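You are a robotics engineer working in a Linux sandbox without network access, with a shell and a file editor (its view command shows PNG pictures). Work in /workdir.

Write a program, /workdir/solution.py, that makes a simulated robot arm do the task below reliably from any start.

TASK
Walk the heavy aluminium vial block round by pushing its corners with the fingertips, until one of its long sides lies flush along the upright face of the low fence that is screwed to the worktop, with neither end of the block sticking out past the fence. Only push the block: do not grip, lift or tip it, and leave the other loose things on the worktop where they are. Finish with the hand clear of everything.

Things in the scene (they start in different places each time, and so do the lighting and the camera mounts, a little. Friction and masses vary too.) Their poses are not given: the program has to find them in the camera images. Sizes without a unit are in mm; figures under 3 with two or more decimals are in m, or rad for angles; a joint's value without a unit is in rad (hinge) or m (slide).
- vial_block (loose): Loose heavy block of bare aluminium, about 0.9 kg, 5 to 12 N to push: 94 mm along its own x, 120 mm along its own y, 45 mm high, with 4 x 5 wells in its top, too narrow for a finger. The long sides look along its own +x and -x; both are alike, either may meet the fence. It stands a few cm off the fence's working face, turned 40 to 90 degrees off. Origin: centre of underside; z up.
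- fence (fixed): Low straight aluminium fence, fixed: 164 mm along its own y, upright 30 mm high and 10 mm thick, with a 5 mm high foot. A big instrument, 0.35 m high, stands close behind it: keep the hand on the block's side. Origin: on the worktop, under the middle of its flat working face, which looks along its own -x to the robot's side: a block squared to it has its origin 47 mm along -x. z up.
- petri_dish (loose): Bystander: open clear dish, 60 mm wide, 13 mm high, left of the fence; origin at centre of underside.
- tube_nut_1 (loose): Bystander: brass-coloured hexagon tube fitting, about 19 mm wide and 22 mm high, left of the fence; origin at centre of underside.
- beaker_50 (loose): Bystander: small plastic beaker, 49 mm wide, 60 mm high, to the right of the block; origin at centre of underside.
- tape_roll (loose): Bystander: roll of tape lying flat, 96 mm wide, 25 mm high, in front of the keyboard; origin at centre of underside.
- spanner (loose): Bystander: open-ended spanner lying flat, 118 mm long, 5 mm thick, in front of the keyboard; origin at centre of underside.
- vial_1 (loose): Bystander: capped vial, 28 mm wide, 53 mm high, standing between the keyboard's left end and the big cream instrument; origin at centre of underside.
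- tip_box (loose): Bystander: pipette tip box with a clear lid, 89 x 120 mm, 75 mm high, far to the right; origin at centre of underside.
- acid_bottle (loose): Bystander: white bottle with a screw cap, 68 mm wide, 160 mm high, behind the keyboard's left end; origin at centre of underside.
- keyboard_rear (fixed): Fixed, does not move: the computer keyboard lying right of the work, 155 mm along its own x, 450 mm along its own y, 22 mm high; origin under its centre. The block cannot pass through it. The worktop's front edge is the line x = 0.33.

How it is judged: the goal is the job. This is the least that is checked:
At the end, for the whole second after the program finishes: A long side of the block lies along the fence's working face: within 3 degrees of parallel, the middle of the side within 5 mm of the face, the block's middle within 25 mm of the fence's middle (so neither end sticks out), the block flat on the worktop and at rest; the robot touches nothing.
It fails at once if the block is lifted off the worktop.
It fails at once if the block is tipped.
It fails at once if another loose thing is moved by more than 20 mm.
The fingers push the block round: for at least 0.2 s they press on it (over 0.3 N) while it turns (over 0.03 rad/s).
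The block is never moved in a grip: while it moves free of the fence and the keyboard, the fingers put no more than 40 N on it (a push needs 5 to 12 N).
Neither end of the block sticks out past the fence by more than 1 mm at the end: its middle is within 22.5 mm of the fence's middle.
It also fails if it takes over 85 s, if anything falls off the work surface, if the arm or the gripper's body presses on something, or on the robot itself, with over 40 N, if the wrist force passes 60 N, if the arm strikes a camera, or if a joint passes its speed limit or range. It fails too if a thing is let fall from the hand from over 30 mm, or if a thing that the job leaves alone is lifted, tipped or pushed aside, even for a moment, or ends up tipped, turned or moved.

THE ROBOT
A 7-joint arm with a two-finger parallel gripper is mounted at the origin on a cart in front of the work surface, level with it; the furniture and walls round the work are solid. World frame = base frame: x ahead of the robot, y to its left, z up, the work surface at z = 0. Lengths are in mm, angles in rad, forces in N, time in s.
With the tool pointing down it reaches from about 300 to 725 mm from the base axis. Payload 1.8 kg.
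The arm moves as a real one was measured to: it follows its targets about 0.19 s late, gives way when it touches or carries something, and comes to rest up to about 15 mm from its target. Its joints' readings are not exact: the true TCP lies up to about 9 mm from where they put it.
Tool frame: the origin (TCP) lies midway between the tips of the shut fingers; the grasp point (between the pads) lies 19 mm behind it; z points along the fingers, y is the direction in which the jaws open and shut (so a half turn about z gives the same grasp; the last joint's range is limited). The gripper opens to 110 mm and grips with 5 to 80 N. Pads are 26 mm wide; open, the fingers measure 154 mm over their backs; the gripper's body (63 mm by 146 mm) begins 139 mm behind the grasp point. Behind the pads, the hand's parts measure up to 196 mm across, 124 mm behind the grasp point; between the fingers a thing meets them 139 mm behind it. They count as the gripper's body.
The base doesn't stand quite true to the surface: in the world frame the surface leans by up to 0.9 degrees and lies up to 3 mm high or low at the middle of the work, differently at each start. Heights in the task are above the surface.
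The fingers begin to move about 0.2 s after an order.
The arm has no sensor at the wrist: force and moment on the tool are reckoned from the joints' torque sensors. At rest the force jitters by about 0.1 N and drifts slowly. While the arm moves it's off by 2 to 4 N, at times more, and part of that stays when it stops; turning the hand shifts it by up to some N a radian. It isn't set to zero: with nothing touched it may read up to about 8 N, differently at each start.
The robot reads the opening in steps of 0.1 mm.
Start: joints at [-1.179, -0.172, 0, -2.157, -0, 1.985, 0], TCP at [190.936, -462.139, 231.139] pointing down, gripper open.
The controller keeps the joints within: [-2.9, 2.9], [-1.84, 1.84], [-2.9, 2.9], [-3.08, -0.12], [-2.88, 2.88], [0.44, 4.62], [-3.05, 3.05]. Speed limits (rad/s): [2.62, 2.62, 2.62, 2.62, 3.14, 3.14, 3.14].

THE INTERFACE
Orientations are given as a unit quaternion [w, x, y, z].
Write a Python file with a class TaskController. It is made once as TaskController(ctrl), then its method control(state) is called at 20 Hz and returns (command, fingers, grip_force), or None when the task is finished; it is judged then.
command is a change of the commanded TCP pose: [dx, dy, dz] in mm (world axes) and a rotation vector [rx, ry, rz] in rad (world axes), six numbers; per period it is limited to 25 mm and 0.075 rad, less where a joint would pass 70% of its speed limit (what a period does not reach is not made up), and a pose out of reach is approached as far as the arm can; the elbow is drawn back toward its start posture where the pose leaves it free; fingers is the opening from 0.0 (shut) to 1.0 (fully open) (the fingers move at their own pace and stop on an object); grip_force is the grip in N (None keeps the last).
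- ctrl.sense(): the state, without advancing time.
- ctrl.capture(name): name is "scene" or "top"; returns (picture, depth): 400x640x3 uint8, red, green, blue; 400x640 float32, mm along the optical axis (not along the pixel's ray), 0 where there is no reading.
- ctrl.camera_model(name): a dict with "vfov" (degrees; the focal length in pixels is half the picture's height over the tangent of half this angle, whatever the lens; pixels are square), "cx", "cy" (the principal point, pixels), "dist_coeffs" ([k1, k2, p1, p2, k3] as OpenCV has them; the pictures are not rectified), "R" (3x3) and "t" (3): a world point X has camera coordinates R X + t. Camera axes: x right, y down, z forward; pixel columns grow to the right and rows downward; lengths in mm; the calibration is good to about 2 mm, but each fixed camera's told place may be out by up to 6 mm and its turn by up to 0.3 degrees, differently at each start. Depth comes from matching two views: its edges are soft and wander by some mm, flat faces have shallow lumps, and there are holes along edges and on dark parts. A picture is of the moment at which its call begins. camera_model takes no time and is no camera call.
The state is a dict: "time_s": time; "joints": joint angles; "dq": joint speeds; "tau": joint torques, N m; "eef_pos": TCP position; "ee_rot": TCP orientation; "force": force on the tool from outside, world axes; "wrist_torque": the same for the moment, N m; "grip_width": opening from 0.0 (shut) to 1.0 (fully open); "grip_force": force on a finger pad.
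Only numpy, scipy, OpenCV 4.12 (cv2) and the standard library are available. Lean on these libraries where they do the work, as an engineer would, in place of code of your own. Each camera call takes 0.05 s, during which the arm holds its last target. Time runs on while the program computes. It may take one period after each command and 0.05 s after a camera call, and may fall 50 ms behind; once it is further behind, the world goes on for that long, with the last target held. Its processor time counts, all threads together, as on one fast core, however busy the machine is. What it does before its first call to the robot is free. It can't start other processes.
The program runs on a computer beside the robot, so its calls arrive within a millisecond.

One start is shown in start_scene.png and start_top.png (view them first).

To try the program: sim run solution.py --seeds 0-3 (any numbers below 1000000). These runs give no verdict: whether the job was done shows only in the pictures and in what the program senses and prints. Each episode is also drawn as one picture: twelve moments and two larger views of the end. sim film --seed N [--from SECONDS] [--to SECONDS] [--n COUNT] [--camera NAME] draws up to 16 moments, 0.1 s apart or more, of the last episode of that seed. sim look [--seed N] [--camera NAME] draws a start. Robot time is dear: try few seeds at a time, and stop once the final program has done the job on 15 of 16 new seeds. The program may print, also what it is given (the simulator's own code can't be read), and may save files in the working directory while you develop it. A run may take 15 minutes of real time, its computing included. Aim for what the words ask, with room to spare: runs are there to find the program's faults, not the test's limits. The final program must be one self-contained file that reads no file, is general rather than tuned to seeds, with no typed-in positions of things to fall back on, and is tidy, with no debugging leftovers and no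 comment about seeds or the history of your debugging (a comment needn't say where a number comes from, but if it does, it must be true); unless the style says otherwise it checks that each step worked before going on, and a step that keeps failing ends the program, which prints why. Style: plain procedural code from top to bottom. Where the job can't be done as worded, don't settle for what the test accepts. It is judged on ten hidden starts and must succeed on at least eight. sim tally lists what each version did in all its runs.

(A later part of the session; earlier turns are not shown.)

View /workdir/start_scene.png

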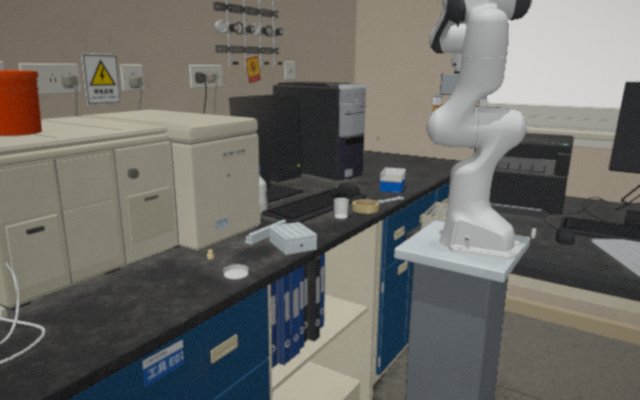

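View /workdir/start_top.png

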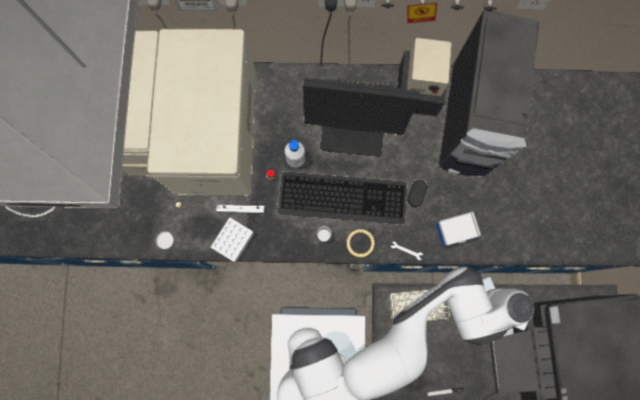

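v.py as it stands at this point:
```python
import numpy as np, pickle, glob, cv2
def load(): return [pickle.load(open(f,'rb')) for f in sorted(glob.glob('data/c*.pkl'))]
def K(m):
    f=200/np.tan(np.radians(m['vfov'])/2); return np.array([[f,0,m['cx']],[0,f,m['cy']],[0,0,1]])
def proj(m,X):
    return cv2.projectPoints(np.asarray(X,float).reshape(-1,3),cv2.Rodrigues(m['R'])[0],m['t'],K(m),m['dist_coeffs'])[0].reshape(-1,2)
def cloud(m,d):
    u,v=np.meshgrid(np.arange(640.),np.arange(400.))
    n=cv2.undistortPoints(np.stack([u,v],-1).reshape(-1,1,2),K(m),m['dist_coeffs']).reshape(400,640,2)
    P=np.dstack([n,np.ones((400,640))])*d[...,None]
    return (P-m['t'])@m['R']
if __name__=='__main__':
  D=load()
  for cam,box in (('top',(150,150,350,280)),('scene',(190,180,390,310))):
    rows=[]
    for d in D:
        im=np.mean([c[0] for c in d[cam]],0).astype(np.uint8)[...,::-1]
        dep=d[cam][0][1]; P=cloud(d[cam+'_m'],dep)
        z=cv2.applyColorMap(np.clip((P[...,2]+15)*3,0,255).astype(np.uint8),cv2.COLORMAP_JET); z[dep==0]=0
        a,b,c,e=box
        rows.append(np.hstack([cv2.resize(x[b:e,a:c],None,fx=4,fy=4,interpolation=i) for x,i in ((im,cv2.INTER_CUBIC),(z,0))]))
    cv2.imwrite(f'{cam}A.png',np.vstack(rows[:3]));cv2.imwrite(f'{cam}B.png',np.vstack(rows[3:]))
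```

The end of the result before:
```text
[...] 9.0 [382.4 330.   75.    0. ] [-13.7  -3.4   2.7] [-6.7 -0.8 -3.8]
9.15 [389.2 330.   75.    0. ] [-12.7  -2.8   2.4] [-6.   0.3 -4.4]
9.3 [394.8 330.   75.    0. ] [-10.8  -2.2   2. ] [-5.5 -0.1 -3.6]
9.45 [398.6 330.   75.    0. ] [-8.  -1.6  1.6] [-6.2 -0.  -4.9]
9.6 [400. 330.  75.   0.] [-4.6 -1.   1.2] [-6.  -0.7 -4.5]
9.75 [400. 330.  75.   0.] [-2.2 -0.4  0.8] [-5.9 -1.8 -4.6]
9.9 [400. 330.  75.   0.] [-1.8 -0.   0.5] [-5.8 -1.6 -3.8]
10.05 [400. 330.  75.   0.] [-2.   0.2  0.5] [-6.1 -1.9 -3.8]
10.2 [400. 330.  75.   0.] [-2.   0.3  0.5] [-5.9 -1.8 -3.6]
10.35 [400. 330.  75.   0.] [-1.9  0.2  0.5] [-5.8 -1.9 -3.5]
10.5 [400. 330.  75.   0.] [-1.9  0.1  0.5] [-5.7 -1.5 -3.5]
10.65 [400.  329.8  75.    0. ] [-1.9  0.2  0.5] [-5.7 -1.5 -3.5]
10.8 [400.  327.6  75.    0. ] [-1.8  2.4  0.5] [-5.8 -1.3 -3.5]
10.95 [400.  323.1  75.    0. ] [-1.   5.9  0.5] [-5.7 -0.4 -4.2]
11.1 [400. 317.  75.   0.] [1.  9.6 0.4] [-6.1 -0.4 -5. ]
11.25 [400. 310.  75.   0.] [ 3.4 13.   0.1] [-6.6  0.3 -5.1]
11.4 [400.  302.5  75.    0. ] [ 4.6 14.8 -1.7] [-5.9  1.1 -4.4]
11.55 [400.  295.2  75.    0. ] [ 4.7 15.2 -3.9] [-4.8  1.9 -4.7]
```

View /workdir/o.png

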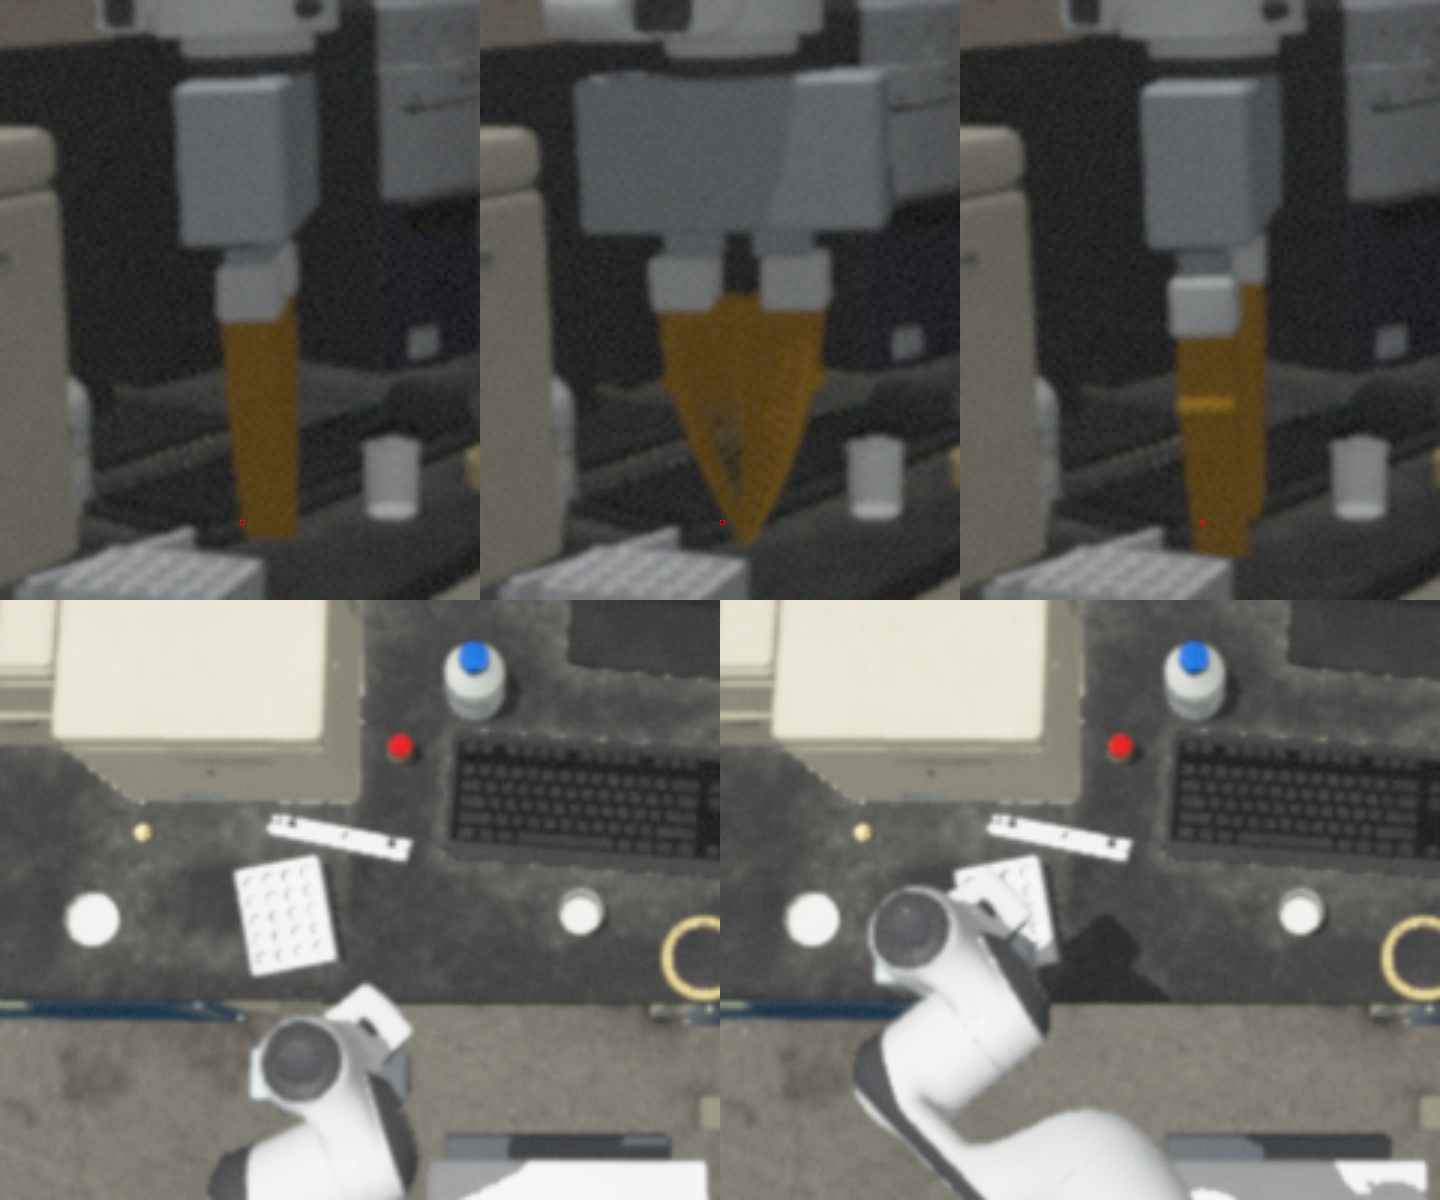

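```bash
cd /workdir; cat > perc.py <<'E'
import cv2
import numpy as np
from scipy.ndimage import map_coordinates
from scipy.optimize import least_squares
from scipy.spatial.transform import Rotation

BLOCK_HALF = np.array([47.0, 60.0])
BLOCK_HEIGHT = 45.0
FENCE_HALF = np.array([10.0, 82.0])
FENCE_HEIGHT = 30.0
WORKTOP_EDGE = 330.0
CELL = 2.0
def unit(angle):
    return np.array([np.cos(angle), np.sin(angle)])
def rot(angle):
    return np.column_stack([unit(angle), unit(angle + np.pi / 2)])
def to_world(pose, points):
    return np.asarray(points) @ rot(pose[2]).T + pose[:2]
def to_local(pose, points):
    return (np.asarray(points) - pose[:2]) @ rot(pose[2])

def plan_view(ctrl, height, low, high, shots):
    model = ctrl.camera_model("top")
    frames = [ctrl.capture("top") for _ in range(shots)]
    grey = np.mean([cv2.cvtColor(f[0], cv2.COLOR_RGB2GRAY) for f in frames], axis=0, dtype=np.float32)
    depth = np.sum([f[1] for f in frames], axis=0) / np.maximum(np.sum([f[1] > 0 for f in frames], axis=0), 1)
    focal = grey.shape[0] / 2 / np.tan(np.radians(model["vfov"]) / 2)
    lens = np.array([[focal, 0, model["cx"]], [0, focal, model["cy"]], [0, 0, 1]])
    R, t = np.asarray(model["R"]), np.asarray(model["t"])
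    cell_to_camera = np.column_stack([R[:, 1] * CELL, R[:, 0] * CELL, R @ np.r_[low, height] + t])
    rows, cols = ((np.asarray(high) - low) / CELL).astype(int)
    u, v = cv2.initUndistortRectifyMap(lens, np.asarray(model["dist_coeffs"]), np.linalg.inv(cell_to_camera),
                                       np.eye(3), (cols, rows), cv2.CV_32FC1)
    grey = cv2.remap(grey, u, v, cv2.INTER_CUBIC)
    depth = cv2.remap(depth.astype(np.float32), u, v, cv2.INTER_NEAREST)
    plane = np.dstack([*(np.indices((rows, cols)) * CELL + np.reshape(low, (2, 1, 1))), np.full((rows, cols), height)])
    eye = -R.T @ t
    points = eye + (plane - eye) * (depth / (plane @ R[2] + t[2]))[..., None]
    points[depth == 0] = np.nan
    return {"grey": grey, "points": points, "xy": plane[..., :2], "low": np.asarray(low, float)}

def match_rectangle(view, evidence, half, angles):
    reach = int((np.hypot(*half) + 14) / CELL)
    offsets = np.moveaxis(np.indices((2 * reach + 1,) * 2) - reach, 0, -1) * CELL
    best = (-np.inf, None)
    for angle in angles:
        outside = np.max(np.abs(offsets @ rot(angle)) - half, axis=-1)
        inner, band = outside < 0, (outside > 2) & (outside < 12)
        kernel = (inner / inner.sum() - band / band.sum()).astype(np.float32)
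        score = cv2.filter2D(evidence.astype(np.float32), -1, kernel, borderType=cv2.BORDER_CONSTANT)
        cell = np.unravel_index(score.argmax(), score.shape)
        if score[cell] > best[0]:
            best = (score[cell], np.r_[view["xy"][cell], angle])
    return best

def outline(half):
    spots, normals = [], []
    for k in range(4):
        n = unit(k * np.pi / 2).round(); a = np.array([-n[1], n[0]])
        L = abs(a) @ half
        for s in np.linspace(-1, 1, max(3,int(L / 2.5))) * (L - 6):
            spots.append(n * half + a * s); normals.append(n)
    return np.array(spots), np.array(normals)

def fit_edges(view, pose, half, dbg=False):
    spots, normals = outline(half)
    steps = np.arange(-8, 8.1, 0.5)
    for _ in range(3):
        rays = to_world(pose, spots[:, None] + steps[:, None] * normals[:, None])
        prof = map_coordinates(view["grey"], np.moveaxis((rays - view["low"]) / CELL, -1, 0), order=1, mode="nearest")
        drop = prof[:, :-8] - prof[:, 8:]
        i = drop.argmax(1)
        w = np.clip(drop - 0.7 * drop.max(1, keepdims=True), 0, None) + 1e-9
        found = (w[..., None] * rays[:, 4:-4]).sum(1) / w.sum(1)[:, None]
        good = drop.max(1) > 0.5 * np.percentile(drop.max(1), 75)
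        res = lambda p: ((to_local(p, found) - spots) * normals).sum(1)[good]
        pose = least_squares(res, pose, loss="soft_l1", x_scale=[1, 1, 0.02]).x
    if dbg:
        r = res(pose); n = normals[good]
        print('  per side', [(int(np.degrees(pose[2]+k*np.pi/2)%360), round(float(np.median(r[n @ unit(k*np.pi/2) > .9])),1), round(float(np.std(r[n @ unit(k*np.pi/2) > .9])),1)) for k in range(4)], good.mean().round(2))
    return pose, np.sum(np.abs(res(pose)) < 3) / len(spots)
E
cat > tp.py <<'E'
from perc import *
from v import load,proj,cloud
import time,pickle
class C:
    def __init__(s,d): s.d=d;s.i=0
    def camera_model(s,n): return s.d[n+'_m']
    def capture(s,n): s.i+=1; return s.d[n][s.i%5]
for d in load():
    c=C(d); t=time.time()
    v=plan_view(c,30.,(300,-700),(730,700),3)
    z=v['points'][...,2]; low=~(z>70)
    top=(np.abs(z)<12)&(v['xy'][...,0]>340); g0=np.median(v['grey'][top])
    ev=(v['grey']>1.9*g0)&low
    s,f=match_rectangle(v,ev,FENCE_HALF,np.radians(np.arange(-45,46,3)))
    print('g0',g0,'fence',s,f,time.time()-t); print(fit_edges(v,f,FENCE_HALF,1))
    t=time.time()
    v=plan_view(c,45.,f[:2]-[260,240],f[:2]+[60,240],2)
    z=v['points'][...,2]
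    s,b=match_rectangle(v,((z>25)&(z<70))*.5+(v['grey']>1.9*g0)*~(z>70)*.5,BLOCK_HALF,np.radians(np.arange(-90,90,5)))
    print('block',s,b,time.time()-t); print(fit_edges(v,b,BLOCK_HALF,1),time.time()-t)
log,im,mt,ms=pickle.load(open('data/t1.pkl','rb'))
st,t,s=im[0]; P=cloud(mt,t[1]); print(st['eef_pos'])
for u,v in ((262,261),(273,272),(262,266),(240,283),(225,287)): print(u,v,P[v,u].round())
E
python3 tp.py
```

View /workdir/pics/film_7_0.png

```text
g0 83.219345 fence 0.89289856 [5.06000000e+02 2.60000000e+02 5.23598776e-02] 0.1762077808380127
  per side [(3, 2.3, 0.6), (93, 1.2, 1.4), (183, 1.8, 0.7), (273, 0.4, 0.2)] 0.96
(array([5.07134465e+02, 2.58962269e+02, 6.36791831e-02]), np.float64(0.875))
block 0.9592814 [398.         252.           1.04719755] 0.07943367958068848
  per side [(59, 2.0, 0.2), (149, 1.6, 0.3), (239, 2.0, 0.3), (329, 1.5, 0.3)] 1.0
(array([397.49859535, 252.25695771,   1.04282999]), np.float64(1.0)) 0.08730554580688477
g0 81.41841 fence 0.93414456 [5.1200000e+02 3.5400000e+02 2.0943951e-01] 0.16859841346740723
  per side [(13, 1.3, 0.4), (103, 1.1, 0.7), (193, 1.3, 0.4), (283, 1.0, 0.2)] 0.97
(array([5.12068017e+02, 3.54432290e+02, 2.27804831e-01]), np.float64(0.9722222222222222))
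block 0.9679046 [408.         330.          -1.48352986] 0.07581281661987305
  per side [(273, 1.5, 0.4), (3, 1.2, 0.2), (93, 1.5, 0.3), (183, 1.2, 0.2)] 1.0
(array([407.70784198, 330.58897277,  -1.50402773]), np.float64(1.0)) 0.08191370964050293
g0 79.14922 fence 0.8909337 [ 5.18000000e+02  2.74000000e+02 -1.57079633e-01] 0.15694975852966309
  per side [(350, 2.5, 0.4), (80, 1.2, 0.6), (170, 1.7, 0.5), (260, 1.1, 0.4)] 0.96
(array([ 5.18753336e+02,  2.72929776e+02, -1.61270170e-01]), np.float64(0.9027777777777778))
block 0.9064573 [420.         314.           0.61086524] 0.07063794136047363
  per side [(37, 2.0, 0.6), (127, 1.9, 0.4), (217, 2.0, 0.6), (307, 1.8, 0.3)] 1.0
(array([419.1076141 , 313.62924454,   0.64960681]), np.float64(0.9642857142857143)) 0.0776970386505127
g0 82.308754 fence 0.86706483 [ 5.2400000e+02  2.6800000e+02 -2.0943951e-01] 0.15872478485107422
  per side [(348, 3.8, 1.7), (78, 1.6, 1.1), (168, 1.8, 0.5), (258, 0.9, 0.2)] 0.99
(array([ 5.23032495e+02,  2.67218874e+02, -1.94332296e-01]), np.float64(0.5416666666666666))
block 0.8724312 [430.        326.         -1.3962634] 0.07496285438537598
  per side [(283, 2.9, 1.3), (13, 2.3, 1.1), (103, 2.6, 1.3), (193, 2.2, 1.0)] 1.0
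(array([430.48454632, 325.11006539,  -1.32941444]), np.float64(0.6309523809523809)) 0.08168935775756836
g0 85.944275 fence 0.9083464 [ 5.18000000e+02  2.94000000e+02 -1.57079633e-01] 0.15628409385681152
  per side [(350, 2.3, 0.4), (80, 1.0, 0.7), (170, 1.7, 0.6), (260, 1.1, 0.5)] 0.97
(array([ 5.18794422e+02,  2.94045029e+02, -1.62766055e-01]), np.float64(0.9583333333333334))
block 0.9395024 [414.         308.           0.87266463] 0.0739285945892334
  per side [(47, 1.6, 0.2), (137, 1.3, 0.3), (227, 1.6, 0.3), (317, 1.3, 0.3)] 1.0
(array([415.2699296 , 307.99243878,   0.83161136]), np.float64(1.0)) 0.08014678955078125
g0 87.41573 fence 0.89401335 [ 5.22000000e+02  3.26000000e+02 -5.23598776e-02] 0.15424156188964844
  per side [(355, 2.0, 0.6), (85, 0.7, 0.5), (175, 1.4, 0.5), (265, 0.8, 0.5)] 0.96
(array([ 5.21534587e+02,  3.26298671e+02, -7.86942801e-02]), np.float64(0.9583333333333334))
block 0.9429344 [412.        330.          0.6981317] 0.0702660083770752
  per side [(40, 2.0, 0.3), (130, 1.6, 0.3), (220, 1.9, 0.4), (310, 1.8, 0.3)] 1.0
(array([411.62299045, 330.76808578,   0.70550686]), np.float64(1.0)) 0.07736897468566895
[238.51943966 231.19247299 123.01144382]
262 261 [316. 189. 399.]
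273 272 [288. 162. 354.]
262 266 [302. 189. 400.]
240 283 [252. 227. 544.]
225 287 [ 215.   23. 1883.]
```

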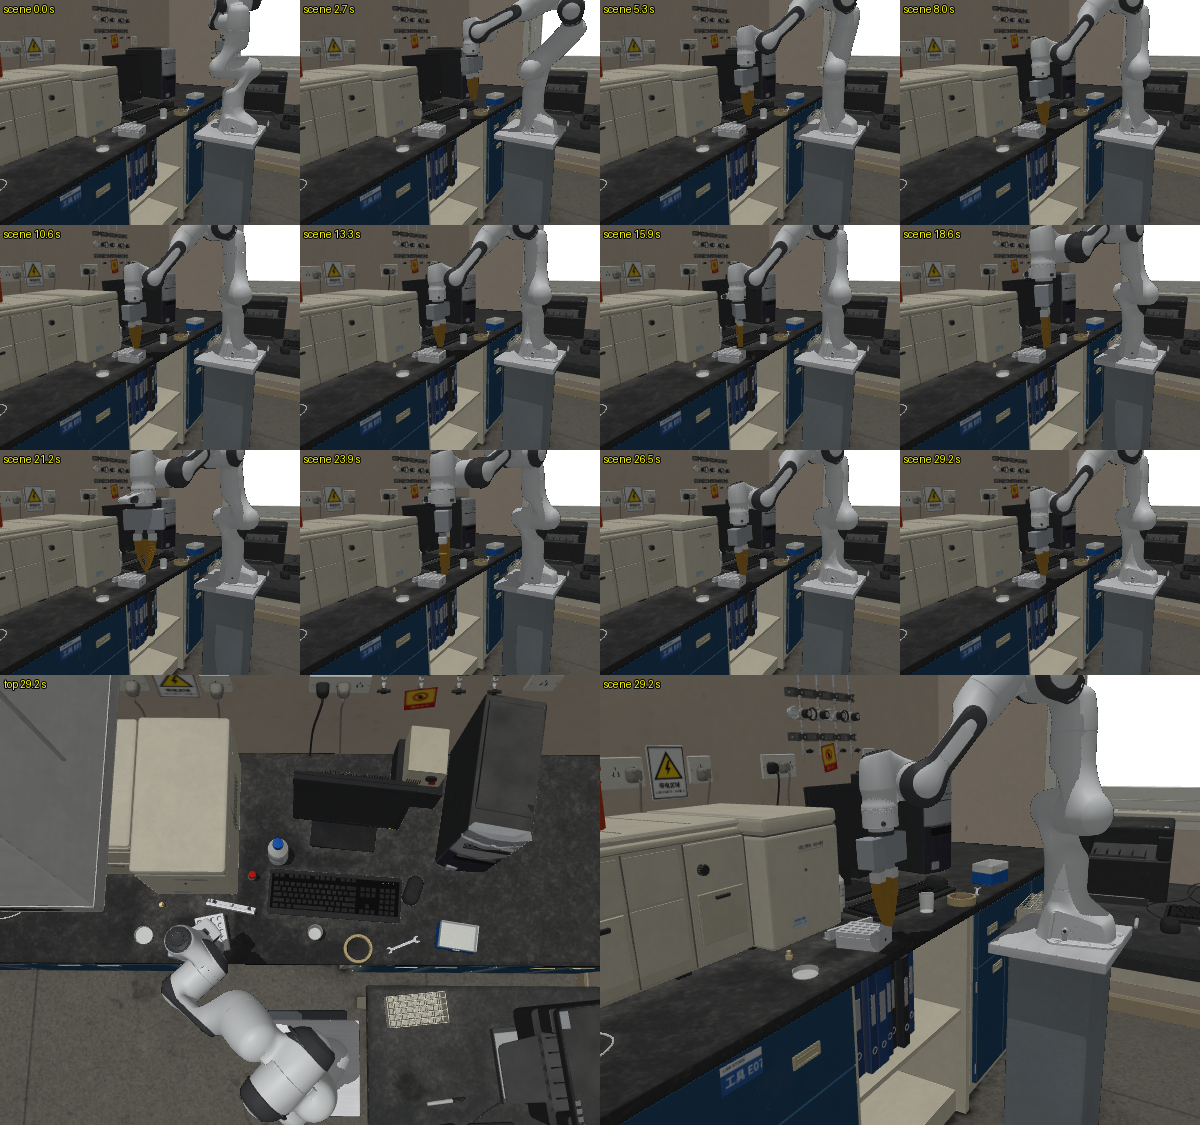

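```bash
cd /workdir; python3 - <<'E'
s=open('perc.py').read()
s=s.replace("res = lambda p: ((to_local(p, found) - spots) * normals).sum(1)[good]","res = lambda p: ((to_local(p, found) - spots) * normals).sum(1)[good] - p[3]")
s=s.replace("least_squares(res, pose, loss=\"soft_l1\", x_scale=[1, 1, 0.02])","least_squares(res, np.r_[pose[:3], 1.5], loss=\"cauchy\", x_scale=[1, 1, 0.02, 1])")
s=s.replace("return pose, np.sum(np.abs(res(pose)) < 3)","return pose[:3], np.sum(np.abs(res(pose)) < 2)")
open('perc.py','w').write(s)
E
cat > t2b.py <<'E'
import pickle
def attitude(h):
    z=np.r_[0.2*unit(h)+[0.12,0],-1]; z/=np.linalg.norm(z)
    x=np.r_[unit(h),0]; y=np.cross(z,x); y/=np.linalg.norm(y)
    return Rotation.from_matrix(np.column_stack([np.cross(y,z),y,z]))
class TaskController:
    def __init__(s,c):
        s.c=c; s.st=c.sense(); s.g=s.run(); s.log=[]; s.f=0
        s.cp=s.st['eef_pos'].copy(); s.cr=Rotation.from_quat(s.st['ee_rot'],scalar_first=True)
        s.ref=[np.r_[s.cp,-1.179]]*5; s.trim=np.zeros(3); s.tag=''
    def control(s,st):
        s.st=st; s.log.append((st,s.ref[-1],s.trim.copy(),s.tag)); return next(s.g,None)
    def to(s,p):
        s.trim=np.clip(s.trim+0.12*np.clip(s.ref[-4][:3]-s.st['eef_pos'],-6,6),-20,20)
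        s.ref.append(p)
        d=p[:3]+s.trim-s.cp; r=(attitude(p[3])*s.cr.inv()).as_rotvec(); r*=min(1,.07/(np.linalg.norm(r)+1e-9))
        s.cp+=d; s.cr=Rotation.from_rotvec(r)*s.cr
        return np.r_[d,r],s.f,40
    def go(s,p,T,w=0):
        a=s.ref[-1]; p=np.array(p,float); n=int(T*20)
        for i in range(1,n+1):
            t=i/n; yield s.to(a+(p-a)*(3*t*t-2*t**3))
        for i in range(int(w*20)): yield s.to(p)
    def look(s):
        f=s.fence
        v=plan_view(s.c,45.,f[:2]-[260,240],f[:2]+[60,240],2); z=v['points'][...,2]
        _,b=match_rectangle(v,((z>25)&(z<70))*.5+(v['grey']>150)*~(z>70)*.5,BLOCK_HALF,np.radians(np.arange(-90,90,5)))
        b,q=fit_edges(v,b,BLOCK_HALF); print('t',s.st['time_s'],'block',b.round(3),'rel',to_local(f,b[:2]).round(1),np.degrees(b[2]-f[2]).round(1),q); return b
    def run(s):
        v=plan_view(s.c,30.,(300,-700),(730,700),3)
        _,f=match_rectangle(v,(v['grey']>150)&~(v['points'][...,2]>70),FENCE_HALF,np.radians(np.arange(-45,46,3)))
        f,q=fit_edges(v,f,FENCE_HALF); f[:2]-=10*unit(f[2]); s.fence=f; print('fence',f,q)
        b=s.look()
        yield from s.go([400,-100,200,-.4],1.6)
        yield from s.go([285,f[1]-40,100,0],1.6)
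        for k in range(5):
            th=b[2]-f[2]; sg=-np.sign(th)
            lever=-sg*42 if k<4 else 0
            c=np.array([-47-14,lever]); 
            start=np.r_[to_world(b,c-[25,0])]
            s.f=0 if k<4 else .55
            yield from s.go([*start,75,b[2]],1.5,.1)
            yield from s.go([*start,16,b[2]],.8,.4)
            s.tag='push%d'%k
            yield from s.go([*start,16,b[2]],.05)
            F0=s.st['force'].copy()
            for i in range(1,14): 
                yield s.to(np.r_[to_world(b,c-[25-25*i/13,0]),16,b[2]])
            piv=np.array([0,sg*55.]); ang=min(abs(th),np.radians(24))
            n=int(ang*115/2)+1 if k<4 else 40
            for i in range(1,n+1):
                a=sg*ang*i/n
                if k<4: yield s.to(np.r_[to_world(b,piv+rot(a)@(c-piv)),16,b[2]+a])
                else: yield s.to(np.r_[to_world(b,c+[i*1.,0]),16,b[2]])
                if np.linalg.norm((s.st['force']-F0)[:2])>20: print('force stop'); break
            else:
                yield from s.go(s.ref[-1],.3)
            e=s.ref[-1]; tip=s.st['eef_pos'].copy(); s.tag='back'
            yield from s.go([*(e[:2]-20*unit(e[3])),16,e[3]],.5,.1); s.tag=''
            yield from s.go([*s.ref[-1][:2],75,e[3]],.5)
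            yield from s.go([285,f[1]-40,100,0],1.3,.2)
            b2=s.look()
            da=b2[2]-b[2]
            cor=np.linalg.solve(np.eye(2)-rot(da),to_local(b,b2[:2]))
            print('   turned',np.degrees(da).round(1),'cor',cor.round(),'tip in block',to_local(b2,tip[:2]).round(1),'planned',c); b=b2
        pickle.dump(s.log,open('data/t2_%d.pkl'%f[1],'wb'))
E
cat perc.py t2b.py > t2.py; sim run t2.py --seeds 0-1
```

```text
seed 0: ran (43.47 s, 0.57 s of it while the program computed)
  peaks (forces smoothed over 0.04 s; joint_speed as a share of its limit): {'wrist_N': 34.24, 'joint_speed': 0.63}
  printed:
    fence [ 5.14456903e+02  2.70408004e+02 -1.99363303e-01] 0.9444444444444444
    t 0.0 block [430.533 324.991  -1.367] rel [-93.1  36.9] -66.9 1.0
    t 11.3667 block [435.545 304.05   -0.887] rel [-84.   17.3] -39.4 1.0
       turned 27.5 cor [ 9. 44.] tip in block [-60.3 -39. ] planned [-61. -42.]
    t 19.175 block [ 4.51164e+02  2.87809e+02 -4.42000e-01] rel [-65.5   4.5] -13.9 0.9642857142857143
       turned 25.5 cor [ 7. 50.] tip in block [-61.7 -40.5] planned [-61. -42.]
    t 26.4333 block [479.27  297.73    1.382] rel [-39.9  19.8] 90.6 0.6428571428571429
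       turned 104.5 cor [ 2. 19.] tip in block [-57.6  71.5] planned [-61. -42.]
    t 34.2417 block [ 4.77833e+02  3.43630e+02 -2.88000e-01] rel [-50.4  64.5] -5.1 0.7976190476190477
       turned -95.7 cor [ 27. -15.] tip in block [-51.1 -83.4] planned [-61.  42.]
    force stop
    t 41.9917 block [ 4.75884e+02  3.41398e+02 -2.17000e-01] rel [-51.9  61.9] -1.0 0.8095238095238095
       turned 4.1 cor [ 37. -19.] tip in block [-56.8   6.8] planned [-61   0]
seed 1: ran (44.8 s, 0.55 s of it while the program computed)
  peaks (forces smoothed over 0.04 s; joint_speed as a share of its limit): {'wrist_N': 21.8, 'joint_speed': 0.56}
  printed:
    fence [5.02382860e+02 3.52352565e+02 2.28086905e-01] 0.9722222222222222
    t 0.0 block [407.703 330.559  -1.504] rel [-97.2   0.2] -99.2 1.0
    t 11.3417 block [413.169 316.62   -1.143] rel [-95.  -14.6] -78.6 1.0
       turned 20.7 cor [-5. 41.] tip in block [-48.9 -51.7] planned [-61. -42.]
    t 19.15 block [423.929 305.309  -0.76 ] rel [-87.1 -28.1] -56.6 1.0
       turned 21.9 cor [-6. 41.] tip in block [-49.4 -51.8] planned [-61. -42.]
    t 26.95 block [ 4.35529e+02  2.95804e+02 -3.86000e-01] rel [-77.9 -40. ] -35.2 1.0
       turned 21.4 cor [ 5. 40.] tip in block [-49.3 -48.2] planned [-61. -42.]
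    t 34.7667 block [4.50555e+02 2.89333e+02 2.00000e-03] rel [-64.7 -49.7] -13.0 0.9880952380952381
       turned 22.2 cor [ 9. 41.] tip in block [-50.5 -46.6] planned [-61. -42.]
    t 43.3167 block [4.52614e+02 2.86860e+02 4.20000e-02] rel [-63.3 -52.5] -10.6 0.9880952380952381
       turned 2.3 cor [62. 49.] tip in block [-44.5   2.7] planned [-61   0]
seed 0 drawn, picture: /workdir/pics/film_9_0.png
seed 1 drawn, picture: /workdir/pics/film_9_1.png
2 run
```

```bash
cd /workdir; cat > v4.py <<'E'
import pickle,glob,numpy as np
np.set_printoptions(suppress=True,linewidth=200)
for fn,tags in (('data/t2_270.pkl',('push0','push4')),('data/t2_352.pkl',('push1','push4'))):
    log=pickle.load(open(fn,'rb'))
    for tag in tags:
        I=[i for i,l in enumerate(log) if l[3]==tag]; print(fn,tag); F0=log[I[0]][0]['force']
        for i in range(I[0]-10,I[-1]+12,2):
            st,ref,trim,_=log[i]; h=ref[3]; R=np.array([[np.cos(h),np.sin(h),0],[-np.sin(h),np.cos(h),0],[0,0,1]])
            print(round(st['time_s'],2),'pos',(R@(st['eef_pos']-log[I[0]][1][:3])).round(1),'err',(R@(st['eef_pos']-log[i-3][1][:3])).round(1),'trim',(R@trim).round(1),'F',(R@(st['force']-F0)).round(1))
E
python3 v4.py
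```

View /workdir/pics/film_9_0.png

```text
data/t2_270.pkl push0
6.07 pos [-1.2 -6.4 11.5] err [-1.2 -6.4  2.3] trim [ 1.6  3.7 -9.8] F [-1.   1.   0.2]
6.17 pos [ 1.1 -5.2  2.1] err [ 1.1 -5.2 -0.5] trim [  1.7   5.1 -10.2] F [-0.6  1.3  0.3]
6.27 pos [ 4.  -3.7 -3.7] err [ 4.  -3.7 -3.7] trim [ 1.3  6.3 -9.9] F [ 0.1  0.6 -1.1]
6.37 pos [ 5.9 -2.5 -5.8] err [ 5.9 -2.5 -5.8] trim [ 0.2  7.1 -8.8] F [-1.3  0.4  2.3]
6.47 pos [ 5.4 -1.7 -5.4] err [ 5.4 -1.7 -5.4] trim [-1.2  7.6 -7.5] F [-0.3  0.1  1.7]
6.57 pos [ 4.3 -0.6 -4.6] err [ 4.3 -0.6 -4.6] trim [-2.4  8.  -6.2] F [0. 0. 0.]
6.67 pos [ 2.7  0.5 -3.7] err [ 2.7  0.5 -3.7] trim [-3.3  8.1 -5.2] F [-0.7  0.4  0.2]
6.77 pos [ 1.9  1.1 -3.2] err [-0.1  1.1 -3.2] trim [-3.9  7.9 -4.3] F [-0.9  0.3 -0.2]
6.87 pos [ 2.3  1.5 -3.2] err [-3.4  1.5 -3.2] trim [-3.7  7.6 -3.5] F [-1.5 -0.3 -0.8]
6.97 pos [ 3.6  2.5 -2.7] err [-6.1  2.5 -2.7] trim [-2.7  7.2 -2.8] F [-1.4 -0.5 -0.1]
7.07 pos [ 6.8  3.6 -2. ] err [-6.6  3.6 -2. ] trim [-1.3  6.6 -2.2] F [-1.7 -0.5 -0.4]
7.17 pos [12.3  4.5 -1.7] err [-5.   4.5 -1.7] trim [-0.1  5.7 -1.8] F [-1.7  0.7  0.9]
7.27 pos [18.8  5.4 -1.7] err [-2.3  5.7 -1.7] trim [ 1.1  4.5 -1.4] F [-1.6  1.5 -0.2]
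7.37 pos [25.4  5.7 -1.9] err [ 0.5  7.  -1.9] trim [ 1.6  3.  -0.9] F [-0.4  0.9 -0. ]
7.47 pos [29.5  4.3 -2. ] err [ 1.5  8.6 -2. ] trim [ 1.5  1.5 -0.5] F [ 0.1  2.  -1. ]
7.57 pos [30.6  1.3 -1.7] err [-0.4  8.8 -1.7] trim [ 1.4  0.  -0. ] F [-2.2  2.8  0. ]
7.67 pos [31.  -2.9 -1.4] err [-2.8  8.  -1.4] trim [ 1.8 -1.7  0.4] F [-2.2  3.1 -0.4]
7.77 pos [32.2 -7.6 -1.1] err [-4.3  6.7 -1.1] trim [ 2.4 -3.6  0.7] F [-2.3  3.  -0.7]
7.87 pos [ 35.  -12.7  -0.8] err [-4.1  4.9 -0.8] trim [ 3.2 -5.1  0.9] F [-2.   2.1  0.2]
7.97 pos [ 38.6 -18.3  -0.7] err [-3.   3.  -0.7] trim [ 4.  -6.3  1.1] F [-1.9  0.2 -0.3]
8.07 pos [ 42.4 -23.8  -0.5] err [-1.6  1.1 -0.5] trim [ 4.4 -7.1  1.3] F [-2.5  0.9 -0.2]
8.17 pos [ 45.8 -29.1  -0.3] err [-0.4 -0.5 -0.3] trim [ 4.4 -7.4  1.4] F [-2.5  0.2 -0.6]
8.27 pos [ 48.8 -34.   -0.2] err [ 0.4 -1.6 -0.2] trim [ 4.2 -7.3  1.5] F [-3.  -0.7 -0.1]
8.37 pos [ 51.1 -38.6  -0. ] err [ 0.7 -2.3 -0. ] trim [ 3.9 -7.   1.5] F [-2.  -0.4 -0.4]
8.47 pos [ 53.  -42.8   0.1] err [ 0.7 -2.6  0.1] trim [ 3.5 -6.6  1.5] F [-2.5  0.2 -0.6]
8.57 pos [ 56.  -45.    0.1] err [ 0.6 -2.7  0.1] trim [ 3.3 -5.9  1.5] F [-3.4  0.1 -0.1]
8.67 pos [ 57.8 -46.7  -0.1] err [ 0.8 -3.4 -0.1] trim [ 3.2 -5.3  1.5] F [-3.2 -1.1 -0.4]
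8.77 pos [ 57.8 -47.4   0. ] err [ 0.8 -4.   0. ] trim [ 3.  -4.4  1.5] F [-2.3 -0.3 -0.6]
8.87 pos [ 57.5 -47.7   0.3] err [ 0.5 -4.4  0.3] trim [ 2.8 -3.4  1.5] F [-2.2 -0.3 -0.2]
8.97 pos [ 57.4 -47.9   0.5] err [ 0.9 -4.5  0.5] trim [ 2.7 -2.4  1.4] F [-1.9 -1.  -0.1]
9.07 pos [ 57.3 -48.    0.7] err [ 4.6 -4.6  0.7] trim [ 2.3 -1.3  1.2] F [-1.4 -1.7 -0.2]
9.17 pos [ 55.4 -47.7   0.6] err [ 8.4 -4.4  0.6] trim [ 1.2 -0.4  1.1] F [-0.9 -1.2  0. ]
9.27 pos [ 50.6 -46.6   0.3] err [ 9.2 -3.2  0.3] trim [-0.2  0.1  1. ] F [-1.1 -1.5  1.7]
data/t2_270.pkl push4
36.74 pos [ 2.4 -3.9 13.8] err [ 2.4 -3.9  4.6] trim [-2.8 -0.4 -6.7] F [-0.4  2.1 -2.9]
36.84 pos [ 1.1 -5.   3.4] err [ 1.1 -5.   0.9] trim [-3.4  0.6 -7.6] F [ 1.2  3.2 -0.8]
36.94 pos [-0.8 -5.7 -4.3] err [-0.8 -5.7 -4.3] trim [-3.5  1.9 -7.5] F [1.3 3.6 1.3]
37.04 pos [ 0.3 -4.6 -4.4] err [ 0.3 -4.6 -4.4] trim [-3.4  3.2 -6.4] F [-0.8  0.5  1.7]
37.14 pos [ 0.3 -3.7 -4. ] err [ 0.3 -3.7 -4. ] trim [-3.4  4.2 -5.4] F [-0.2  0.5  1.1]
37.24 pos [ 0.3 -3.1 -3.7] err [ 0.3 -3.1 -3.7] trim [-3.5  5.  -4.5] F [0. 0. 0.]
37.34 pos [ 0.4 -2.2 -3.2] err [ 0.4 -2.2 -3.2] trim [-3.6  5.7 -3.6] F [ 0.3  0.3 -1.5]
37.44 pos [ 1.3 -1.3 -2.5] err [-0.6 -1.3 -2.5] trim [-3.7  6.2 -2.9] F [ 0.2  1.2 -2.1]
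37.54 pos [ 4.  -0.7 -1.3] err [-1.8 -0.7 -1.3] trim [-3.5  6.4 -2.3] F [-0.3  1.9 -2.3]
37.64 pos [ 8.1 -0.5 -0.1] err [-1.5 -0.5 -0.1] trim [-3.1  6.6 -2.1] F [-0.9  1.5 -2.5]
37.74 pos [12.7 -0.6  0.8] err [-0.8 -0.6  0.8] trim [-2.7  6.7 -2.1] F [-1.4  1.3 -0.7]
37.84 pos [17.2 -0.9  1.3] err [-0.1 -0.9  1.3] trim [-2.6  6.9 -2.4] F [-0.9  2.6 -2. ]
37.94 pos [21.5 -0.9  1.4] err [ 0.3 -0.9  1.4] trim [-2.6  7.1 -2.7] F [-1.6  3.3 -2.7]
38.04 pos [25.1 -0.8  1. ] err [ 0.1 -0.8  1. ] trim [-2.7  7.3 -3. ] F [-3.6  2.8 -0.7]
38.14 pos [25.5 -0.2  0.2] err [-1.5 -0.2  0.2] trim [-2.6  7.5 -3.2] F [-2.8  1.5 -1.7]
38.24 pos [25.6  0.1 -0.5] err [-3.4  0.1 -0.5] trim [-2.1  7.5 -3.2] F [-2.   0.8 -0.8]
38.34 pos [25.8  0.3 -0.9] err [-5.2  0.3 -0.9] trim [-1.2  7.5 -3.1] F [-2.7  1.4 -0.6]
38.44 pos [26.1  0.4 -1.1] err [-6.9  0.4 -1.1] trim [ 0.1  7.4 -2.8] F [-4.   0.9  0.1]
38.54 pos [26.3  0.4 -1.1] err [-8.7  0.4 -1.1] trim [ 1.7  7.2 -2.6] F [-5.4  1.1  0.4]
38.64 pos [26.5  0.3 -1.1] err [-10.5   0.3  -1.1] trim [ 3.2  7.  -2.3] F [-7.4  1.1  0.5]
38.74 pos [26.7  0.3 -1. ] err [-12.3   0.3  -1. ] trim [ 4.9  6.6 -2.1] F [-8.8  1.   1.2]
38.84 pos [26.8  0.3 -1. ] err [-14.2   0.3  -1. ] trim [ 6.5  6.1 -1.8] F [-10.4   0.3   1.7]
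38.94 pos [27.   0.2 -1. ] err [-16.    0.2  -1. ] trim [ 8.2  5.5 -1.6] F [-11.5   1.1   2.1]
39.04 pos [27.1  0.2 -1. ] err [-17.9   0.2  -1. ] trim [ 9.9  4.8 -1.3] F [-13.7   0.8   3.3]
39.14 pos [27.3  0.2 -1. ] err [-19.7   0.2  -1. ] trim [11.6  3.9 -1.1] F [-15.8   1.4   4.4]
39.24 pos [27.4  0.1 -1. ] err [-21.6   0.1  -1. ] trim [13.4  3.  -0.8] F [-17.7   0.8   5.2]
39.34 pos [27.6  0.  -1. ] err [-23.4   0.   -1. ] trim [15.2  2.  -0.6] F [-19.2   1.    5.7]
39.44 pos [27.7  0.  -1. ] err [-25.3   0.   -1. ] trim [17.   1.1 -0.4] F [-20.5   0.5   7. ]
39.54 pos [27.7 -0.  -1. ] err [-27.3  -0.   -1. ] trim [18.8  0.1 -0.1] F [-21.5   0.7   7.2]
39.64 pos [27.7  0.  -1.1] err [-25.3   0.   -1.1] trim [20.6 -0.9  0.1] F [-20.9   1.2   7.4]
39.74 pos [27.6  0.1 -1. ] err [-20.4   0.1  -1. ] trim [21.5 -2.1  0.4] F [-19.4   1.    6.4]
39.84 pos [27.4  0.1 -1.1] err [-14.6   0.1  -1.1] trim [21.9 -3.4  0.6] F [-18.    1.4   6.1]
39.94 pos [27.3  0.  -1.1] err [-9.7  0.  -1.1] trim [22.1 -4.3  0.9] F [-16.7   2.1   5.3]
data/t2_352.pkl push1
13.85 pos [ 2.5 -1.9 16.3] err [ 2.5 -1.9  7.1] trim [-2.2 -1.5 -4.9] F [-1.2  1.1 -0.3]
13.95 pos [ 3.  -2.9  5.9] err [ 3.  -2.9  3.3] trim [-2.8 -1.  -6.3] F [-0.2  0.4 -0.6]
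14.05 pos [ 2.7 -4.1 -2.1] err [ 2.7 -4.1 -2.1] trim [-3.5 -0.2 -6.8] F [0.2 1.2 0.5]
14.15 pos [ 2.3 -4.9 -6.5] err [ 2.3 -4.9 -6.5] trim [-4.1  0.8 -6. ] F [ 0.   1.1 -0.1]
14.25 pos [ 2.3 -4.5 -7.7] err [ 2.3 -4.5 -7.7] trim [-4.7  2.  -4.6] F [-0.1  1.3  0.5]
14.35 pos [ 2.  -2.9 -7.4] err [ 2.  -2.9 -7.4] trim [-5.2  3.  -3.1] F [0. 0. 0.]
14.45 pos [ 1.4 -0.5 -6.5] err [ 1.4 -0.5 -6.5] trim [-5.6  3.6 -1.7] F [-0.8 -0.8 -1.3]
14.55 pos [ 1.9  1.9 -5.8] err [ 0.   1.9 -5.8] trim [-6.   3.6 -0.2] F [-1.1 -0.1 -1.2]
14.65 pos [ 4.   3.5 -5.7] err [-1.7  3.5 -5.7] trim [-5.9  3.   1.2] F [-1.4  0.3 -0.7]
14.75 pos [ 6.9  5.1 -5.2] err [-2.7  5.1 -5.2] trim [-5.4  2.1  2.5] F [-0.6  0.5 -0.8]
14.85 pos [10.   6.8 -3.9] err [-3.4  6.8 -3.9] trim [-4.7  0.7  3.7] F [-1.8  0.9 -0.8]
14.95 pos [13.7  7.7 -2.5] err [-3.6  7.7 -2.5] trim [-3.9 -0.9  4.5] F [-1.9  0.3 -0.5]
15.05 pos [18.1  7.  -1.3] err [-3.   7.3 -1.3] trim [-3.2 -2.7  5.1] F [-1.3  0.  -1.1]
15.15 pos [22.7  4.8 -0.5] err [-2.2  6.1 -0.5] trim [-2.6 -4.3  5.3] F [ 0.  -0.3 -0. ]
15.25 pos [26.7  1.3 -0.2] err [-1.3  5.7 -0.2] trim [-2.3 -5.7  5.4] F [-0.6  1.9 -2.2]
15.35 pos [29.9 -3.6 -0.3] err [-1.1  4.  -0.3] trim [-2.3 -6.9  5.5] F [ 0.3  1.8 -0.6]
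15.45 pos [32.6 -9.1 -0.5] err [-1.2  1.7 -0.5] trim [-2.3 -7.6  5.5] F [ 0.5  1.9 -0.4]
15.55 pos [ 33.9 -13.6  -0.3] err [-2.6  0.6 -0.3] trim [-2.2 -7.8  5.7] F [-1.7  2.2 -1.7]
15.65 pos [ 34.8 -17.5   0. ] err [-4.4  0.2  0. ] trim [-1.7 -7.9  5.7] F [-1.4  1.8 -1.9]
15.75 pos [ 36.4 -21.7   0.2] err [-5.2 -0.4  0.2] trim [-0.9 -7.9  5.7] F [-3.1  2.2 -0.9]
15.85 pos [ 38.7 -26.1   0. ] err [-5.3 -1.2  0. ] trim [ 0.1 -7.7  5.7] F [-2.7  1.6 -1. ]
15.95 pos [ 41.2 -30.4  -0.1] err [-5.  -1.8 -0.1] trim [ 1.1 -7.5  5.7] F [-2.3  1.3 -0.4]
16.05 pos [ 44.1 -34.6  -0.1] err [-4.3 -2.2 -0.1] trim [ 2.1 -7.1  5.7] F [-2.8  1.3  0.3]
16.15 pos [ 47.2 -38.9  -0.2] err [-3.1 -2.6 -0.2] trim [ 2.8 -6.6  5.7] F [-1.4  1.2 -1.2]
16.25 pos [ 50.3 -43.   -0.3] err [-1.9 -2.8 -0.3] trim [ 3.3 -6.1  5.8] F [-3.   1.6 -0. ]
16.35 pos [ 54.7 -45.2  -0.4] err [-0.7 -2.9 -0.4] trim [ 3.6 -5.4  5.9] F [-1.4  1.  -0.8]
16.45 pos [ 58.3 -47.1  -0.2] err [ 1.2 -3.7 -0.2] trim [ 3.8 -4.7  5.9] F [-1.2  2.1 -0.8]
16.55 pos [ 60.  -47.9  -0. ] err [ 3.  -4.5 -0. ] trim [ 3.3 -3.7  6. ] F [-2.2  2.  -0.8]
16.65 pos [ 60.  -47.9   0.1] err [ 3.  -4.5  0.1] trim [ 2.6 -2.6  6. ] F [-2.   2.1 -0.5]
16.75 pos [ 59.3 -47.7   0.2] err [ 2.8 -4.3  0.2] trim [ 1.9 -1.6  6. ] F [-0.9  1.7  0.1]
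16.85 pos [ 57.1 -47.2   0.4] err [ 4.4 -3.8  0.4] trim [ 1.2 -0.5  5.9] F [-0.1  2.4 -0.1]
16.95 pos [ 52.5 -46.5   0.5] err [ 5.5 -3.2  0.5] trim [0.  0.3 5.8] F [ 0.3  1.3 -0.9]
17.05 pos [ 46.4 -45.6   0.7] err [ 5.1 -2.3  0.7] trim [-1.3  1.   5.6] F [1.2 2.2 0.3]
data/t2_352.pkl push4
37.27 pos [ 5.1 -1.6 15.1] err [ 5.1 -1.6  5.9] trim [-0.5  2.4 -6.5] F [0.4 1.4 0.7]
37.37 pos [ 1.9 -2.6  3.7] err [ 1.9 -2.6  1.1] trim [-1.6  2.9 -7.6] F [0.4 1.3 0.2]
37.47 pos [-1.6 -3.2 -4.5] err [-1.6 -3.2 -4.5] trim [-1.8  3.5 -7.6] F [1.1 0.5 0.4]
37.57 pos [-3.4 -3.  -8.1] err [-3.4 -3.  -8.1] trim [-1.3  4.3 -6.3] F [0.9 0.1 2.4]
37.67 pos [-2.1 -1.9 -7.2] err [-2.1 -1.9 -7.2] trim [-0.5  5.  -4.9] F [ 0.2 -0.3  0.5]
37.77 pos [-0.8 -0.8 -6.2] err [-0.8 -0.8 -6.2] trim [-0.1  5.4 -3.4] F [0. 0. 0.]
37.87 pos [ 0.3  0.1 -5.3] err [ 0.3  0.1 -5.3] trim [ 0.   5.5 -2. ] F [-0.5  0.8 -0.7]
37.97 pos [ 1.8  1.3 -4.1] err [-0.1  1.3 -4.1] trim [-0.1  5.4 -0.8] F [-0.4  1.  -0.5]
38.07 pos [ 4.4  2.7 -2.4] err [-1.4  2.7 -2.4] trim [-0.   5.   0.1] F [-0.1  1.1 -0.5]
38.17 pos [ 7.9  3.3 -0.5] err [-1.7  3.3 -0.5] trim [0.4 4.3 0.6] F [-0.1  1.3 -0.2]
38.27 pos [12.   3.1  1.4] err [-1.5  3.1  1.4] trim [0.8 3.5 0.5] F [ 1.5  1.1 -0.3]
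38.37 pos [16.2  2.2  2.8] err [-1.1  2.2  2.8] trim [1.1 2.8 0.1] F [ 0.6 -0.5  0.3]
38.47 pos [20.3  1.2  3.4] err [-0.8  1.2  3.4] trim [ 1.3  2.3 -0.6] F [-0.2 -0.2 -0. ]
38.57 pos [24.1  0.1  3.2] err [-0.9  0.1  3.2] trim [ 1.5  2.1 -1.4] F [-0.1  1.2  0.3]
38.67 pos [26.9 -0.7  2.4] err [-0.1 -0.7  2.4] trim [ 1.7  2.1 -2.2] F [0.1 1.7 1.4]
38.77 pos [29.1 -1.3  1.4] err [ 0.1 -1.3  1.4] trim [ 1.7  2.4 -2.7] F [-0.1  1.6  1.4]
38.87 pos [31.  -1.6  0.4] err [ 0.  -1.6  0.4] trim [ 1.7  2.7 -3. ] F [-0.2  1.2  0.5]
38.97 pos [33.1 -1.6 -0.2] err [ 0.1 -1.6 -0.2] trim [ 1.7  3.1 -3. ] F [0.3 0.9 0.9]
39.07 pos [35.  -1.5 -0.6] err [ 0.  -1.5 -0.6] trim [ 1.6  3.5 -2.9] F [-1.7  0.8  2. ]
39.17 pos [35.6 -1.2 -1.2] err [-1.4 -1.2 -1.2] trim [ 1.7  3.8 -2.7] F [-2.3  1.5  2.1]
39.27 pos [36.3 -0.9 -1.3] err [-2.7 -0.9 -1.3] trim [ 2.1  4.1 -2.4] F [-3.   1.3  2. ]
39.37 pos [37.5 -0.5 -1.2] err [-3.5 -0.5 -1.2] trim [ 2.8  4.3 -2.1] F [-2.7  1.2  1.5]
39.47 pos [39.3 -0.4 -1.2] err [-3.7 -0.4 -1.2] trim [ 3.7  4.4 -1.9] F [-3.9  1.1  1.3]
39.57 pos [40.7 -0.6 -1.5] err [-4.3 -0.6 -1.5] trim [ 4.6  4.5 -1.6] F [-6.5  1.   4.1]
39.67 pos [40.8 -0.5 -1.8] err [-6.2 -0.5 -1.8] trim [ 5.7  4.6 -1.2] F [-7.2  0.7  4.4]
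39.77 pos [41.1 -0.6 -1.7] err [-7.9 -0.6 -1.7] trim [ 7.2  4.7 -0.8] F [-8.6  0.3  4.4]
39.87 pos [41.4 -0.8 -1.8] err [-9.6 -0.8 -1.8] trim [ 8.6  4.9 -0.3] F [-11.3  -0.5   5.6]
39.97 pos [41.7 -1.  -1.8] err [-11.3  -1.   -1.8] trim [10.   5.1  0.1] F [-12.5  -0.8   6. ]
40.07 pos [42.  -1.2 -1.9] err [-13.   -1.2  -1.9] trim [11.5  5.3  0.5] F [-13.5  -1.3   6.4]
40.17 pos [42.3 -1.3 -2.3] err [-14.7  -1.3  -2.3] trim [12.9  5.6  1. ] F [-14.8  -1.5   7.4]
40.27 pos [42.6 -1.3 -2.8] err [-16.4  -1.3  -2.8] trim [14.4  5.9  1.6] F [-16.9  -1.9   7.4]
40.37 pos [42.8 -1.2 -3.3] err [-18.2  -1.2  -3.3] trim [15.8  6.2  2.3] F [-18.6  -2.    8. ]
40.47 pos [43.1 -1.2 -3.7] err [-19.9  -1.2  -3.7] trim [17.3  6.5  3.1] F [-19.6  -2.1   9.1]
40.57 pos [43.3 -1.3 -3.8] err [-21.7  -1.3  -3.8] trim [18.7  6.8  4. ] F [-20.3  -2.5   9.9]
40.67 pos [43.4 -1.5 -3.6] err [-21.6  -1.5  -3.6] trim [20.   7.1  4.9] F [-19.9  -2.3   9.1]
40.77 pos [43.6 -1.7 -3.6] err [-21.4  -1.7  -3.6] trim [20.   7.5  5.8] F [-20.5  -2.3   8.6]
40.87 pos [43.5 -1.7 -3.5] err [-21.5  -1.7  -3.5] trim [20.   7.9  6.6] F [-19.2  -2.2   7.7]
40.97 pos [43.4 -1.6 -3.5] err [-19.5  -1.6  -3.5] trim [20.   8.3  7.5] F [-17.1  -2.4   7.2]
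41.07 pos [43.2 -1.5 -3.5] err [-14.7  -1.5  -3.5] trim [20.   8.7  8.3] F [-14.4  -2.4   5.8]
41.17 pos [43.  -1.4 -3.6] err [-9.  -1.4 -3.6] trim [20.   9.1  9.1] F [-11.8  -2.8   4.6]
41.27 pos [42.9 -1.3 -3.6] err [-4.2 -1.3 -3.6] trim [20.   9.4 10. ] F [-10.4  -2.2   3.7]
```

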